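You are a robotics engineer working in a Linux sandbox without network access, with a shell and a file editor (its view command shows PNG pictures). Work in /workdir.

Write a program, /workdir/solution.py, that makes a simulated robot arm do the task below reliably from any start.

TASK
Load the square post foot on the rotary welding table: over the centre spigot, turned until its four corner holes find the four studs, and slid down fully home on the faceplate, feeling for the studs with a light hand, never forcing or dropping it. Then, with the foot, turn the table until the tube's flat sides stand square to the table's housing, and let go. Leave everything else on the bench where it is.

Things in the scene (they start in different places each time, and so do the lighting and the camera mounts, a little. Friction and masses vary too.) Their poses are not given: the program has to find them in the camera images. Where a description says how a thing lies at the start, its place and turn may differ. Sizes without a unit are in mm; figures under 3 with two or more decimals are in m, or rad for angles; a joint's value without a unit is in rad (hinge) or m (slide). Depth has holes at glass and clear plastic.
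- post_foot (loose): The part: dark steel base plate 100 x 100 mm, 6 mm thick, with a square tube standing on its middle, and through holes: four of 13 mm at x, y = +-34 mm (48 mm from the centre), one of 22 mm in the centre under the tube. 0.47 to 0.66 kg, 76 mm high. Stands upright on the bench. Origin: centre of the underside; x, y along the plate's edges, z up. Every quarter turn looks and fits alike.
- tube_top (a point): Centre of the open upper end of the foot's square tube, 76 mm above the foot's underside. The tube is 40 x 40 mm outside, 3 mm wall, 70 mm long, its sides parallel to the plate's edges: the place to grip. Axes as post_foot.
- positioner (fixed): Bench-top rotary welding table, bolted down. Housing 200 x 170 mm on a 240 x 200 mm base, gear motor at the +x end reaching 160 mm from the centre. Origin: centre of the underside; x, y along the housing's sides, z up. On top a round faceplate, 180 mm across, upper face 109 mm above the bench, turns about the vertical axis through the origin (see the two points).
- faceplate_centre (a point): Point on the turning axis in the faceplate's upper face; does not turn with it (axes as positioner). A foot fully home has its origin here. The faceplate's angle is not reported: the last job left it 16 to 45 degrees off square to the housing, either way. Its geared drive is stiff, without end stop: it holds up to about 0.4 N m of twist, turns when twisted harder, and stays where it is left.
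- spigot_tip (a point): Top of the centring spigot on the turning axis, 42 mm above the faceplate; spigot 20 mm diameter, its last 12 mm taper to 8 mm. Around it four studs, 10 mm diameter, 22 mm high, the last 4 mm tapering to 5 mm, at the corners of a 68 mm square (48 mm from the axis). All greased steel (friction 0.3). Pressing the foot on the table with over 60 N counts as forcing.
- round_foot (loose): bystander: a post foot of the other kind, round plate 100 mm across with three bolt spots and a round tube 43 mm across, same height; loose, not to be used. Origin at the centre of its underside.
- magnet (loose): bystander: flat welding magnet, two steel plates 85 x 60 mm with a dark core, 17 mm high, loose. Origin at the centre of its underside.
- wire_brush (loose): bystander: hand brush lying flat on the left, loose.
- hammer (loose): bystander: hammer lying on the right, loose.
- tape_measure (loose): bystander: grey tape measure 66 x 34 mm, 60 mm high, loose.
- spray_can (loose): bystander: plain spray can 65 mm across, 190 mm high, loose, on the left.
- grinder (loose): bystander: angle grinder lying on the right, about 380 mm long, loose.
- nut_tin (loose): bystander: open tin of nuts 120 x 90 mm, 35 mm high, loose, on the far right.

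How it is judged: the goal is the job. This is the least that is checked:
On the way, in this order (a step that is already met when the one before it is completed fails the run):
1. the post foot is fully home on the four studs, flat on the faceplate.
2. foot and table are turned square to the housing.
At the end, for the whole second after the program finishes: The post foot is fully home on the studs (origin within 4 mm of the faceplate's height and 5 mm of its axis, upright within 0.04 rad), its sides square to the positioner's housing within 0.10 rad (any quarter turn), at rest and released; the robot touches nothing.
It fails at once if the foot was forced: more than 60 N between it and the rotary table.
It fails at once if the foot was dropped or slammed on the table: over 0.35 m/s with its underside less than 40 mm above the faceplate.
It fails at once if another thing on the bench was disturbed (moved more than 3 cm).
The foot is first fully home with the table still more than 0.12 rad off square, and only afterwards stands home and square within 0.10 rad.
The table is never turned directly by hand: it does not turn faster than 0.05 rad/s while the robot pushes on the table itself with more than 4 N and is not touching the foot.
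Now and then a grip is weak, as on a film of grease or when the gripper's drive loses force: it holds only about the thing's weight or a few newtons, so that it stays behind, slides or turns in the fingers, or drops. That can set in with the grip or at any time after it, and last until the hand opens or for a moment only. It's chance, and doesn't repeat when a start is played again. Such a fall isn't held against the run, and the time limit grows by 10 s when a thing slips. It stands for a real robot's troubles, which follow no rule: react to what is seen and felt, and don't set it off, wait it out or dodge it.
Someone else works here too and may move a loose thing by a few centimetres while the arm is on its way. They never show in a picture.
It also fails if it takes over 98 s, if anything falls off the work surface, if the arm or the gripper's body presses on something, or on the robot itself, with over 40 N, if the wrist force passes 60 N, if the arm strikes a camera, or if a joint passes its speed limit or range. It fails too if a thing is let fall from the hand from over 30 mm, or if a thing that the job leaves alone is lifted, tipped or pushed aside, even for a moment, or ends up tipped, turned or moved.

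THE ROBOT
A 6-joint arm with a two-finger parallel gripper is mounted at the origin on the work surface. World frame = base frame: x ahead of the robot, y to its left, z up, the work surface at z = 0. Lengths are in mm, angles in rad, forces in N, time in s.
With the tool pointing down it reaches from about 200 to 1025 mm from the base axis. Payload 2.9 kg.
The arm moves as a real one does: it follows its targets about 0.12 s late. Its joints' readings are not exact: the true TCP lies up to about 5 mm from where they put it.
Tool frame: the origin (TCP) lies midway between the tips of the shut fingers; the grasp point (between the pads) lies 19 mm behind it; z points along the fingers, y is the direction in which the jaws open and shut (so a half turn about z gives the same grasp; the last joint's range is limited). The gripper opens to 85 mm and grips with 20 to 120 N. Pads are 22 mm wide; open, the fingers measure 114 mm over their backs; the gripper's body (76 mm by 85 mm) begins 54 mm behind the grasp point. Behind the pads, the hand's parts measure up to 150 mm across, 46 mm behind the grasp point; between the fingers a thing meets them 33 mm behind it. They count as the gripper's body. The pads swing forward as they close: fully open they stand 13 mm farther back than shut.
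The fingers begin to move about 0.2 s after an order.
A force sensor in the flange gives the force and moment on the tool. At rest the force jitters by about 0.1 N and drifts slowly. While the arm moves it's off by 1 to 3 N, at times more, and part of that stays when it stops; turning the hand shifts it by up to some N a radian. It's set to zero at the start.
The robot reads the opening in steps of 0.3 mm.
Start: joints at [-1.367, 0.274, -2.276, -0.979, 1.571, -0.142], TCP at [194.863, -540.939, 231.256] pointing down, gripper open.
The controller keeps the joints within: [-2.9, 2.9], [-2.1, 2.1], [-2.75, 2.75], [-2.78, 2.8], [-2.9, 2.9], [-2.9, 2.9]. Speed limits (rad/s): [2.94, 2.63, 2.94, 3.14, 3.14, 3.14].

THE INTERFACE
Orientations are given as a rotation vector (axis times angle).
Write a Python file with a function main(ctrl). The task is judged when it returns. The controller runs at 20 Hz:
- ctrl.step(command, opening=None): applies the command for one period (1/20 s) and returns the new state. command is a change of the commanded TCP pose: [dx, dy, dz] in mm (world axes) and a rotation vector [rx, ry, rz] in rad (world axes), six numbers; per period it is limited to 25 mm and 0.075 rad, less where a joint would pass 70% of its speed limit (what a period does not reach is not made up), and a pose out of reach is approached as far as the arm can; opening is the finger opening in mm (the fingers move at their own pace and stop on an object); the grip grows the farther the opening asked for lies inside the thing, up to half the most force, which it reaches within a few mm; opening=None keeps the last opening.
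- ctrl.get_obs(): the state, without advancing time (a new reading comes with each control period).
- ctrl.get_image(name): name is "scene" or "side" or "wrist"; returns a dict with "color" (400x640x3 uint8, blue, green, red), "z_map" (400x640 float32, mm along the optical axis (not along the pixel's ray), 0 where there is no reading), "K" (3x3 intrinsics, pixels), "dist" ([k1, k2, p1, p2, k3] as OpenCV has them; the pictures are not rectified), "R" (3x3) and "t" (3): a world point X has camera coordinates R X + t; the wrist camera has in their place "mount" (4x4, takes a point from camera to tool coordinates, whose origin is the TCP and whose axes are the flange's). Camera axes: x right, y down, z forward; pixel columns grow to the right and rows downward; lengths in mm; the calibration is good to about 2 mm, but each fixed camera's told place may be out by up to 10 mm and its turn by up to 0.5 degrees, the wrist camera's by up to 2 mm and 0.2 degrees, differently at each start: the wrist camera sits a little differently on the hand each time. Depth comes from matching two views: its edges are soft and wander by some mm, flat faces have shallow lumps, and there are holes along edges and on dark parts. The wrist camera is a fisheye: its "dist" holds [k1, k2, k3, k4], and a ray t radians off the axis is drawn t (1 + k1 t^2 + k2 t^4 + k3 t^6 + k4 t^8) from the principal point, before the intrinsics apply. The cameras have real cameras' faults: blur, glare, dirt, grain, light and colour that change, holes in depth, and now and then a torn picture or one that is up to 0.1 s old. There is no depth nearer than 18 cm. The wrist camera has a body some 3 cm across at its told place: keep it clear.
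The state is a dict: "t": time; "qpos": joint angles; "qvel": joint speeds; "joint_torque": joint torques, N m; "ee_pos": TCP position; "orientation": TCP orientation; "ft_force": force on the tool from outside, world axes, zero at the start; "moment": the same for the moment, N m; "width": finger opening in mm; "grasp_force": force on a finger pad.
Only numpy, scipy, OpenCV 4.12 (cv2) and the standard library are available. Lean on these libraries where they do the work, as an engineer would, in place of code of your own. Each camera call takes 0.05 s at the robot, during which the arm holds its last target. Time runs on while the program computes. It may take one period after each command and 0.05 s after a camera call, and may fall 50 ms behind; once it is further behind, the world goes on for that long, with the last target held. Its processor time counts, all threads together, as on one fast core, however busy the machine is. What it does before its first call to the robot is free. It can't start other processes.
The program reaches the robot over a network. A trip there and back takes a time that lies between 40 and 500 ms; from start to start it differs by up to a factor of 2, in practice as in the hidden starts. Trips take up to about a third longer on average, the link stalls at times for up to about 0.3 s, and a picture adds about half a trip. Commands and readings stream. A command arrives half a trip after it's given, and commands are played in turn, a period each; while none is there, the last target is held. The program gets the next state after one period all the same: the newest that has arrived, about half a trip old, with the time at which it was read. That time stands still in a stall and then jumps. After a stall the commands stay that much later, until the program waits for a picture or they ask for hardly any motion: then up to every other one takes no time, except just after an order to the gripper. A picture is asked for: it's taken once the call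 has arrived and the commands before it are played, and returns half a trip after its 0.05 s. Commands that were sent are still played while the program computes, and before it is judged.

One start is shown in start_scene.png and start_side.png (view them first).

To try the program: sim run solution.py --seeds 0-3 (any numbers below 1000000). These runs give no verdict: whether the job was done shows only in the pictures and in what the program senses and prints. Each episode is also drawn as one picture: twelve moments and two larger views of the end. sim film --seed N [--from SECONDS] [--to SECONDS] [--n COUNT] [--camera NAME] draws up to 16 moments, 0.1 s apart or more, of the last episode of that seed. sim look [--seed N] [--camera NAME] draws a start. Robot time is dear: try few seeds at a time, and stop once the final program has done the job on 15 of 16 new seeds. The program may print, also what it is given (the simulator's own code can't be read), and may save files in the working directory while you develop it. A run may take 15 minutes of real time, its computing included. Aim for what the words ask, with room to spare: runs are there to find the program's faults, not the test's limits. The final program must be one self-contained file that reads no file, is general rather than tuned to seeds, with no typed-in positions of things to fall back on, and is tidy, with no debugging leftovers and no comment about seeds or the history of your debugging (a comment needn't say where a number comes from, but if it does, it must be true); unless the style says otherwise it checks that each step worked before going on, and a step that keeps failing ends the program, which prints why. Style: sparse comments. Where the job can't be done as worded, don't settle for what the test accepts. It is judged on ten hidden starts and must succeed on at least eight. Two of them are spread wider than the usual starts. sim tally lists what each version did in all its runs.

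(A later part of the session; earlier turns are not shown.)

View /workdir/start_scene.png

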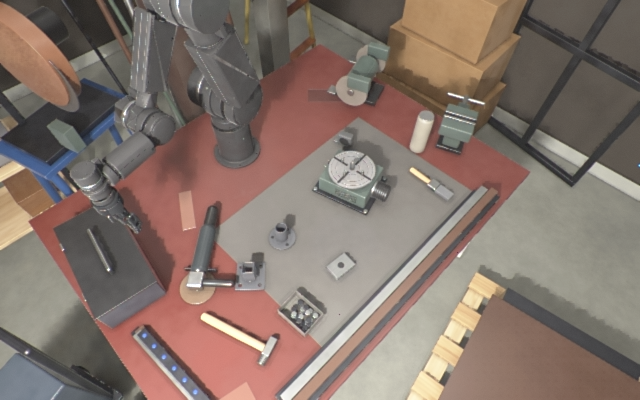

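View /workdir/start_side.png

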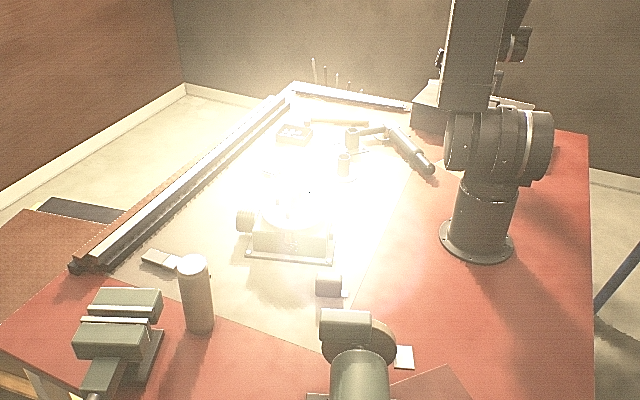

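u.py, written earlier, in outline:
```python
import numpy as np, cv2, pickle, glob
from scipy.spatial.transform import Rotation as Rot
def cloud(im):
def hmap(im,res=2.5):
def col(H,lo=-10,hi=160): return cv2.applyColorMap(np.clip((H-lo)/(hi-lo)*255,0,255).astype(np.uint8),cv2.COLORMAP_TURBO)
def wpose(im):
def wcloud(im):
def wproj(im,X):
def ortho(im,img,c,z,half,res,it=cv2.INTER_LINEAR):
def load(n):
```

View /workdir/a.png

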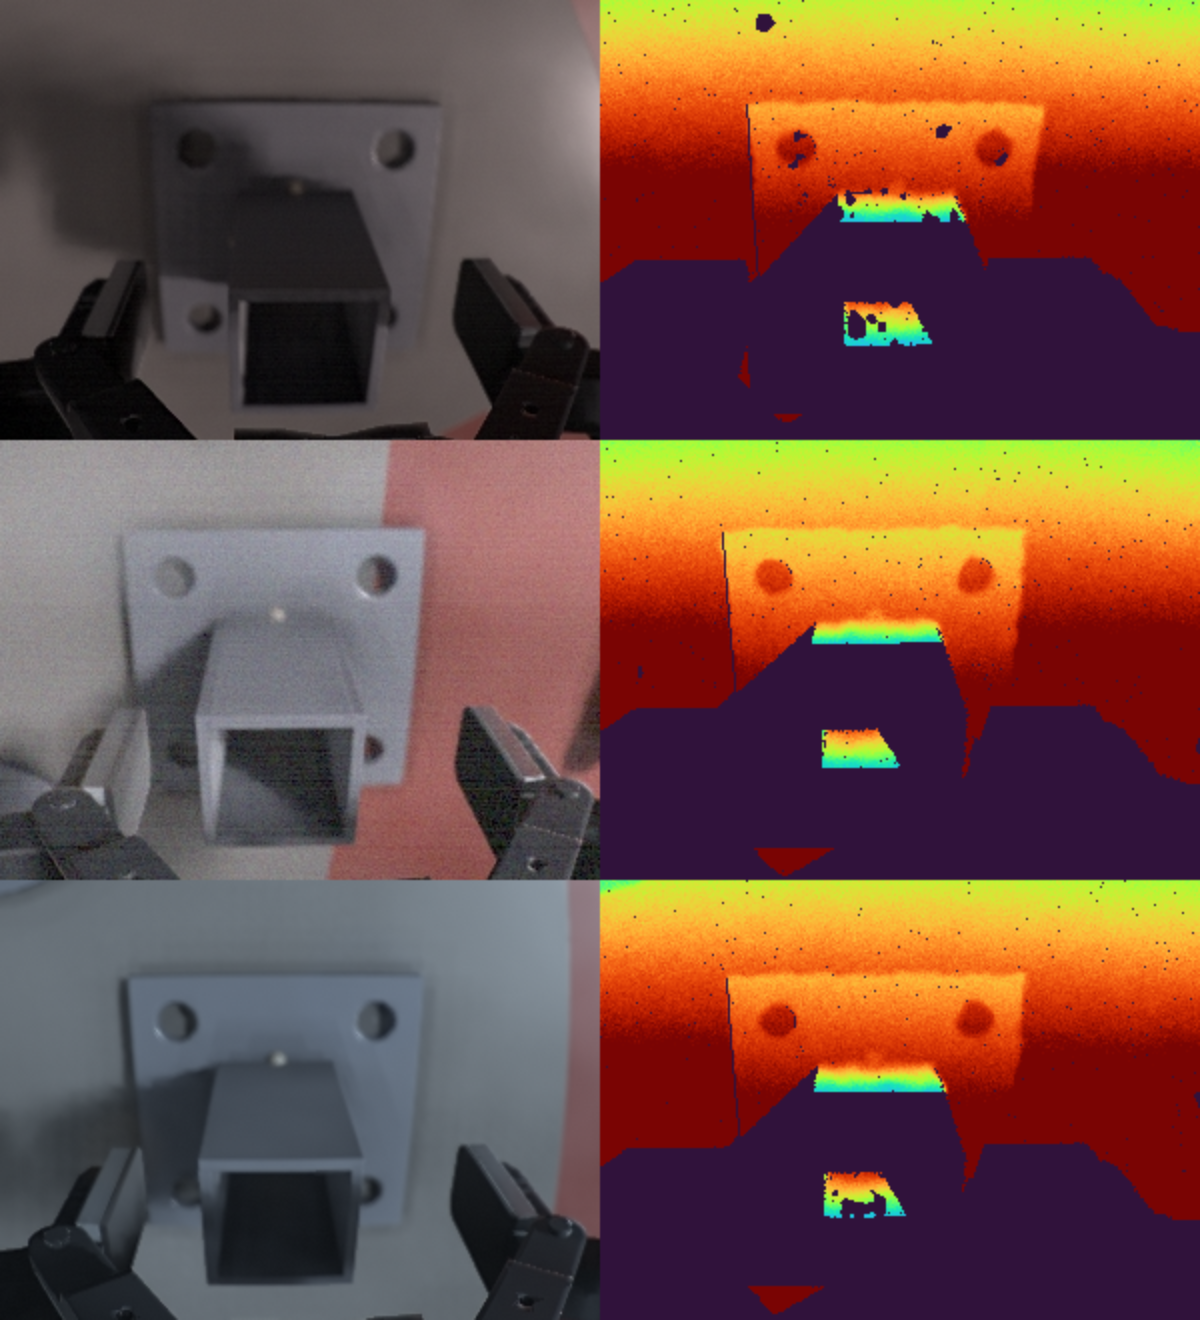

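```bash
cd /workdir; python3 -c "
from u import *
log,pics=load(1966); show(log,5.7,10.1,2)
log,pics=load(2467); show(log,0,6.3,2)
for l in log[20:70:3]: print(l[3]['t'],l[3]['qpos'],l[3]['qvel'])
" | cut -c1-100
```

```text
5.92 [486.46 122.05 220.  ] [0.29 0.02 0.38] 0.171 0.171 [-0.16 -0.01] F [-0.58 -2.96  0.28] M [-0.1
6.03 [485.66 120.68 220.  ] [1.09 1.39 0.38] 0.168 0.171 [-0.16 -0.01] F [-0.86 -2.81  0.37] M [-0.1
6.12 [482.97 116.07 220.  ] [3.78 6.   0.38] 0.157 0.171 [-0.16 -0.01] F [-0.58 -3.03  0.43] M [-0.1
6.22 [477.67 107.   220.  ] [ 9.08 15.08  0.38] 0.136 0.171 [-0.16 -0.01] F [-0.63 -3.06  0.33] M [-
6.31 [469.45  92.91 220.  ] [17.25 28.19  0.17] 0.104 0.169 [-0.67 -0.05] F [-0.96 -2.06  0.17] M [-
6.41 [458.32  73.85 220.  ] [24.47 41.59 -2.18] 0.060 0.155 [-7.15 -0.49] F [-0.03 -1.76 -0.14] M [-
6.53 [444.59  50.34 220.  ] [29.7 52.  -2.5] 0.005 0.126 [-7.77 -0.33] F [ 0.41 -2.26 -1.49] M [-0.1
6.63 [428.77  23.25 220.  ] [35.07 61.1  -1.37] -0.057 0.085 [-5.38 -0.03] F [ 0.43 -1.19  0.15] M [
6.72 [411.55  -6.24 220.  ] [42.44 73.33 -0.96] -0.125 0.045 [-4.63  0.16] F [-1.52 -1.75  1.97] M [
6.83 [393.71 -36.79 220.  ] [43.42 75.08 -1.01] -0.196 -0.023 [-4.96  0.5 ] F [-0.07 -2.24 -1.94] M 
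6.93 [376.08 -66.98 220.  ] [44.4  77.28 -1.13] -0.265 -0.094 [-5.41  0.94] F [-0.54 -0.73 -1.71] M 
7.03 [359.47 -95.43 220.  ] [43.47 76.28 -1.11] -0.331 -0.163 [-5.35  1.37] F [ 0.94 -2.8  -0.69] M 
7.10 [ 344.62 -120.86  220.  ] [47.73 83.82 -0.83] -0.390 -0.205 [-4.38  1.37] F [-1.61 -1.24 -0.4 ]
7.22 [ 332.14 -142.24  220.  ] [43.14 69.39  2.  ] -0.439 -0.286 [-2.65  1.15] F [-2.06 -1.52 -1.6 ]
7.33 [ 322.44 -158.85  220.  ] [41.48 56.59  7.08] -0.477 -0.351 [-1.31  0.7 ] F [-0.72 -1.49  1.47]
7.43 [ 315.7 -170.4  220. ] [35.38 40.31 11.01] -0.504 -0.413 [-0.44  0.28] F [-0.5  -1.98  1.15] M 
7.53 [ 311.76 -177.13  220.  ] [28.53 26.24 12.56] -0.520 -0.460 [-1.21  0.89] F [-0.98 -1.4   0.79]
7.63 [ 310.14 -179.92  220.  ] [21.61 13.26 13.08] -0.526 -0.496 [-1.83  1.49] F [-0.74 -1.6  -0.09]
7.72 [ 309.88 -180.36  220.  ] [16.66  4.59 13.03] -0.527 -0.517 [-2.5   2.18] F [-0.82 -1.36  0.13]
7.82 [ 309.88 -180.36  220.  ] [12.66 -1.48 12.46] -0.527 -0.528 [-4.3   3.89] F [-1.07 -1.18 -1.18]
7.92 [ 309.88 -180.36  220.  ] [11.04 -3.63 12.08] -0.527 -0.531 [-5.42  4.98] F [-0.7  -1.27 -0.02]
8.02 [ 309.88 -180.36  220.  ] [10.83 -3.67 11.91] -0.527 -0.529 [-5.95  5.47] F [-0.31 -0.45  0.09]
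8.10 [ 309.88 -180.36  220.  ] [10.71 -3.66 11.81] -0.527 -0.528 [-6.46  5.54] F [-0.38 -0.39  0.14]
8.10 [ 309.88 -180.36  220.  ] [10.71 -3.66 11.81] -0.527 -0.528 [-6.46  5.54] F [-0.38 -0.39  0.14]
8.33 [ 309.88 -180.36  220.  ] [10.41 -3.78 11.67] -0.527 -0.527 [-7.75  5.  ] F [-0.69 -0.39  0.52]
8.43 [ 309.88 -180.36  220.  ] [10.39 -3.75 11.64] -0.527 -0.527 [-7.84  5.09] F [-0.39 -0.56  0.52]
8.53 [ 309.88 -180.36  220.  ] [10.38 -3.74 11.62] -0.527 -0.527 [-7.9   5.14] F [-0.5  -0.48  0.27]
8.63 [ 309.88 -180.36  220.  ] [10.36 -3.73 11.6 ] -0.527 -0.527 [-7.94  5.18] F [-0.26 -0.57  0.16]
8.72 [ 309.88 -180.36  220.  ] [10.36 -3.73 11.6 ] -0.527 -0.527 [-7.96  5.19] F [-0.27 -0.62  0.49]
8.82 [ 309.88 -180.36  220.  ] [10.35 -3.72 11.59] -0.527 -0.527 [-7.98  5.22] F [-0.57 -0.63  0.38]
8.93 [ 309.88 -180.36  220.  ] [10.23 -3.85 11.58] -0.527 -0.527 [-8.52  4.65] F [-0.45 -0.71  0.45]
9.03 [ 309.88 -180.36  220.  ] [10.15 -3.91 11.57] -0.527 -0.527 [-8.84  4.35] F [-0.51 -0.84  0.06]
9.12 [ 309.88 -180.36  220.  ] [10.11 -3.99 11.57] -0.527 -0.527 [-8.84  4.35] F [-0.55 -0.34  0.63]
9.22 [ 309.88 -180.36  220.  ] [10.   -4.18 11.57] -0.527 -0.527 [-8.84  4.35] F [-0.25 -0.3   0.32]
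9.28 [ 309.88 -180.36  220.  ] [ 9.97 -4.21 11.56] -0.527 -0.528 [-8.85  4.37] F [-0.32 -0.59  0.59]
9.43 [ 309.88 -180.36  220.  ] [ 9.96 -4.22 11.57] -0.527 -0.528 [-8.84  4.37] F [-0.29 -0.58  0.94]
9.49 [ 309.88 -180.36  220.  ] [ 9.95 -4.22 11.56] -0.527 -0.528 [-8.85  4.38] F [-0.24 -0.6   1.04]
9.63 [ 309.88 -180.36  220.  ] [ 9.95 -4.22 11.56] -0.527 -0.528 [-8.86  4.38] F [-0.29 -0.79  0.71]
9.72 [ 309.88 -180.36  220.  ] [ 9.95 -4.21 11.55] -0.527 -0.528 [-8.87  4.4 ] F [-0.14 -0.59  0.67]
0.32 [ 194.79 -540.57  230.79] [-0.01 -0.02  0.  ] -1.225 -1.225 [-0.24  1.19] F [-0.01 -0.06 -0.08]
0.42 [ 194.93 -540.15  230.79] [-0.14 -0.43  0.01] -1.224 -1.225 [-0.24  1.19] F [-0.14  0.23 -0.04]
0.51 [ 195.43 -538.66  230.77] [-0.64 -1.93  0.02] -1.221 -1.225 [-0.25  1.2 ] F [ 0.09  0.05 -0.21]
0.62 [ 196.47 -535.51  230.72] [-1.68 -5.07  0.07] -1.214 -1.225 [-0.24  1.19] F [ 0.   -0.12 -0.17]
0.72 [ 198.21 -530.24  230.65] [ -3.42 -10.35   0.14] -1.202 -1.225 [-0.24  1.19] F [0.06 0.09 0.07]
0.82 [ 200.78 -522.49  230.54] [ -5.31 -17.28   0.54] -1.185 -1.221 [ 0.14 -0.66] F [-1.08 -0.86  0.
0.92 [ 204.25 -511.99  230.4 ] [ -7.17 -22.05   0.08] -1.162 -1.209 [-0.13  0.61] F [ 0.16 -0.94 -1.
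0.95 [ 208.7  -498.57  230.21] [-10.9  -32.91   0.12] -1.133 -1.204 [-0.22  1.03] F [-1.17  0.29 -0.
0.95 [ 214.13 -482.14  229.98] [-16.34 -49.34   0.35] -1.097 -1.204 [-0.22  1.03] F [-1.17  0.29 -0.
1.22 [ 220.57 -462.69  229.71] [-16.22 -48.46   1.17] -1.054 -1.163 [-0.21  0.9 ] F [-0.22 -0.    0.
1.32 [ 227.99 -440.28  229.4 ] [-23.19 -70.91   1.95] -1.005 -1.160 [ 0.15 -0.66] F [-1.06 -0.9   0.
1.41 [ 236.34 -415.04  229.05] [-29.   -91.12   2.35] -0.949 -1.143 [ 0.56 -2.31] F [-1.63 -1.69  0.
1.52 [ 245.57 -387.14  228.66] [ -33.14 -101.14    1.16] -0.888 -1.108 [-0.24  0.94] F [-0.97 -2.39 
1.62 [ 255.61 -356.83  228.24] [ -37.12 -111.57    1.13] -0.822 -1.067 [-0.54  1.91] F [-2.46 -1.6  
1.71 [ 266.35 -324.38  227.79] [ -41.26 -124.68    1.74] -0.750 -1.024 [-0.33  1.08] F [-2.77 -0.5  
1.81 [ 277.69 -290.11  227.32] [ -44.58 -135.08    1.99] -0.675 -0.971 [-0.3   0.88] F [-1.23  0.09 
1.92 [ 289.52 -254.36  226.82] [ -46.83 -141.55    1.93] -0.597 -0.908 [-0.51  1.3 ] F [-1.26  0.59 
2.00 [ 301.72 -217.52  226.31] [ -51.   -153.87    2.02] -0.516 -0.854 [-0.67  1.53] F [-0.91 -0.76 
2.12 [ 314.15 -179.96  225.79] [ -51.33 -154.53    1.99] -0.433 -0.774 [-0.85  1.67] F [-2.45 -0.45 
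2.21 [ 326.68 -142.1   225.26] [ -53.76 -161.56    2.09] -0.350 -0.706 [-0.96  1.65] F [-2.09  0.32 
2.31 [ 339.18 -104.34  224.74] [ -54.54 -164.45    2.52] -0.267 -0.630 [-0.15  0.22] F [-2.04  0.59 
2.41 [351.51 -67.09 224.22] [ -54.01 -166.06    3.8 ] -0.185 -0.545 [ 0.25 -0.3 ] F [-2.84  1.04 -1.
2.52 [363.54 -30.75 223.72] [ -47.37 -166.35   10.37] -0.105 -0.453 [ 1.86 -1.83] F [-0.25 -2.04  1.
2.62 [375.14   4.3  223.23] [ -43.31 -165.13   15.01] -0.029 -0.369 [ 3.51 -2.8 ] F [-2.75 -0.01  2.
2.71 [386.19  37.71 222.77] [ -41.44 -164.17   17.17] 0.045 -0.293 [ 4.56 -2.96] F [-2.76 -0.01 -1.6
2.81 [396.59  69.13 222.33] [ -40.28 -157.29   17.44] 0.114 -0.210 [ 4.24 -2.13] F [-3.59 -3.53  1.1
2.92 [406.24  98.26 221.93] [ -41.9  -144.59   14.31] 0.178 -0.122 [-3.97  1.46] F [-4.32 -1.13 -2.6
3.01 [415.04 124.86 221.56] [ -42.34 -138.3    12.65] 0.236 -0.050 [-8.   2.1] F [-4.92 -0.35 -0.99]
3.12 [422.93 148.7  221.23] [ -37.91 -125.9    12.63] 0.289 0.031 [-8.73  1.36] F [-3.82  0.    1.13
3.19 [429.86 169.64 220.94] [ -36.62 -122.92   12.78] 0.335 0.085 [-8.9   0.81] F [-3.24  1.02  1.52
3.32 [435.8  187.58 220.69] [ -30.25 -103.55   12.51] 0.374 0.168 [-9.73 -0.05] F [-4.01 -0.73  0.28
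3.41 [440.74 202.5  220.48] [-26.91 -93.47  12.43] 0.407 0.223 [-10.04  -0.66] F [-4.13  0.12  1.17]
3.52 [444.69 214.44 220.32] [-21.79 -78.68  12.49] 0.433 0.282 [-9.58 -1.21] F [-2.86 -2.82 -2.23] M
3.62 [447.7  223.54 220.19] [-16.93 -65.93  13.05] 0.453 0.328 [-7.05 -1.22] F [-4.67 -1.87  0.39] M
3.72 [449.85 230.01 220.1 ] [-11.88 -53.37  13.94] 0.467 0.366 [-3.19 -0.67] F [-4.77 -1.2   0.09] M
3.78 [451.22 234.17 220.05] [ -9.34 -46.54  14.21] 0.476 0.387 [-2.05 -0.48] F [-5.   -1.16  0.39] M
3.91 [451.97 236.43 220.01] [ -3.86 -31.86  13.33] 0.481 0.424 [-4.92 -1.32] F [-4.59 -0.71 -0.74] M
4.01 [452.26 237.3  220.  ] [  0.75 -22.29  12.43] 0.483 0.446 [-6.81 -1.95] F [-4.26 -1.74 -0.14] M
4.12 [452.3  237.44 220.  ] [  4.03 -14.39  11.25] 0.483 0.463 [-9.19 -2.77] F [-4.54 -1.8  -0.18] M
4.21 [452.3  237.44 220.  ] [ 5.56 -9.92 10.61] 0.483 0.472 [-10.52  -3.26] F [-4.27 -1.91  0.41] M 
4.32 [452.3  237.44 220.  ] [ 6.67 -6.79 10.45] 0.483 0.479 [-10.91  -3.45] F [-4.45 -2.12  0.25] M 
4.41 [452.3  237.44 220.  ] [ 7.19 -5.52 10.5 ] 0.483 0.482 [-10.87  -3.46] F [-4.31 -2.09 -0.39] M 
4.52 [452.3  237.44 220.  ] [ 7.4  -5.09 10.51] 0.483 0.483 [-10.91  -3.48] F [-4.37 -2.99 -0.52] M 
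4.62 [452.3  237.44 220.  ] [ 7.41 -5.06 10.48] 0.483 0.483 [-11.03  -3.52] F [-4.39 -3.01 -0.2 ] M 
4.72 [452.3  237.44 220.  ] [ 7.46 -5.   10.46] 0.483 0.483 [-11.07  -3.53] F [-4.35 -2.89 -0.33] M 
4.79 [452.3  237.44 220.  ] [ 7.51 -4.94 10.45] 0.483 0.483 [-11.08  -3.54] F [-4.47 -3.03 -0.04] M 
4.92 [452.3  237.44 220.  ] [ 7.54 -4.85 10.41] 0.483 0.483 [-11.16  -3.56] F [-4.6  -2.87 -0.41] M 
5.02 [452.3  237.44 220.  ] [ 7.53 -4.81 10.38] 0.483 0.483 [-11.21  -3.58] F [-4.97 -2.74 -0.09] M 
5.12 [452.3  237.44 220.  ] [ 7.53 -4.79 10.38] 0.483 0.483 [-11.21  -3.58] F [-4.79 -2.72 -0.25] M 
5.18 [452.3  237.44 220.  ] [ 7.53 -4.78 10.38] 0.483 0.483 [-11.21  -3.58] F [-4.78 -2.8  -0.37] M 
5.32 [452.3  237.44 220.  ] [ 7.54 -4.77 10.38] 0.483 0.483 [-11.21  -3.58] F [-4.55 -2.85 -0.36] M 
5.42 [452.3  237.44 220.  ] [ 7.54 -4.77 10.38] 0.483 0.483 [-11.21  -3.58] F [-4.99 -2.88 -0.32] M 
5.51 [452.3  237.44 220.  ] [ 7.54 -4.77 10.38] 0.483 0.483 [-11.21  -3.58] F [-5.   -2.94 -0.38] M 
5.61 [452.3  237.44 220.  ] [ 7.54 -4.77 10.38] 0.483 0.483 [-11.21  -3.58] F [-4.97 -2.82 -0.2 ] M 
5.72 [452.3  237.44 220.  ] [ 7.55 -4.77 10.38] 0.483 0.483 [-11.21  -3.58] F [-4.76 -2.89 -0.2 ] M 
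5.79 [452.3  237.44 220.  ] [ 7.54 -4.76 10.38] 0.483 0.483 [-11.21  -3.58] F [-4.97 -3.09 -0.28] M 
5.92 [452.3  237.44 220.  ] [ 7.55 -4.77 10.38] 0.483 0.483 [-11.2   -3.58] F [-4.69 -2.95 -0.12] M 
6.02 [452.3  237.44 220.  ] [ 7.55 -4.76 10.38] 0.483 0.483 [-11.21  -3.57] F [-4.62 -3.12 -0.18] M 
6.11 [452.3  237.44 220.  ] [ 7.46 -4.5  10.38] 0.483 0.483 [-11.58  -2.4 ] F [-4.5  -2.47  0.17] M 
1.3167 [-1.34  0.23 -2.34 -1.    1.57 -0.18] [ 0.03 -0.01 -0.02 -0.04  0.   -0.06]
1.4583 [-1.32  0.22 -2.36 -1.01  1.57 -0.2 ] [ 0.16 -0.19 -0.33 -0.1   0.   -0.16]
1.6167 [-1.29  0.18 -2.42 -1.03  1.57 -0.23] [ 0.23 -0.27 -0.39 -0.13 -0.   -0.2 ]
1.7667 [-1.25  0.14 -2.48 -1.05  1.57 -0.26] [ 0.31 -0.31 -0.43 -0.12  0.   -0.22]
1.9167 [-1.2   0.09 -2.55 -1.07  1.57 -0.29] [ 0.42 -0.36 -0.46 -0.1   0.   -0.2 ]
2.0667 [-1.13  0.03 -2.62 -1.08  1.57 -0.32] [ 0.54 -0.39 -0.45 -0.06  0.   -0.15]
2.2083 [-1.04 -0.02 -2.68 -1.09  1.57 -0.33] [ 0.68 -0.4  -0.4  -0.    0.   -0.07]
2.3583 [-0.93 -0.08 -2.74 -1.09  1.57 -0.34] [ 0.84 -0.39 -0.28  0.07 -0.   -0.  ]
2.5167 [-0.78 -0.15 -2.75 -1.03  1.57 -0.33] [ 1.01 -0.38  0.    0.36 -0.    0.2 ]
2.6583 [-0.63 -0.18 -2.75 -1.    1.57 -0.3 ] [ 1.08 -0.15  0.    0.13 -0.    0.24]
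2.8083 [-0.47 -0.19 -2.75 -0.99  1.57 -0.26] [1.09 0.04 0.   0.   0.   0.27]
2.9583 [-0.31 -0.17 -2.74 -1.    1.57 -0.22] [ 1.03  0.27  0.11 -0.12  0.    0.24]
3.1167 [-0.15 -0.11 -2.71 -1.02  1.57 -0.19] [ 0.9   0.37  0.27 -0.11 -0.    0.17]
3.2583 [-0.04 -0.06 -2.67 -1.03  1.57 -0.17] [ 0.76  0.38  0.31 -0.06 -0.    0.1 ]
3.4083 [ 0.07 -0.   -2.62 -1.04  1.57 -0.16] [ 0.61  0.35  0.33 -0.01  0.    0.03]
3.5667 [ 0.15  0.05 -2.57 -1.04  1.57 -0.16] [ 0.46  0.29  0.32  0.    0.   -0.  ]
3.7167 [ 0.21  0.09 -2.52 -1.04  1.57 -0.16] [ 0.34  0.24  0.28 -0.   -0.    0.  ]
```

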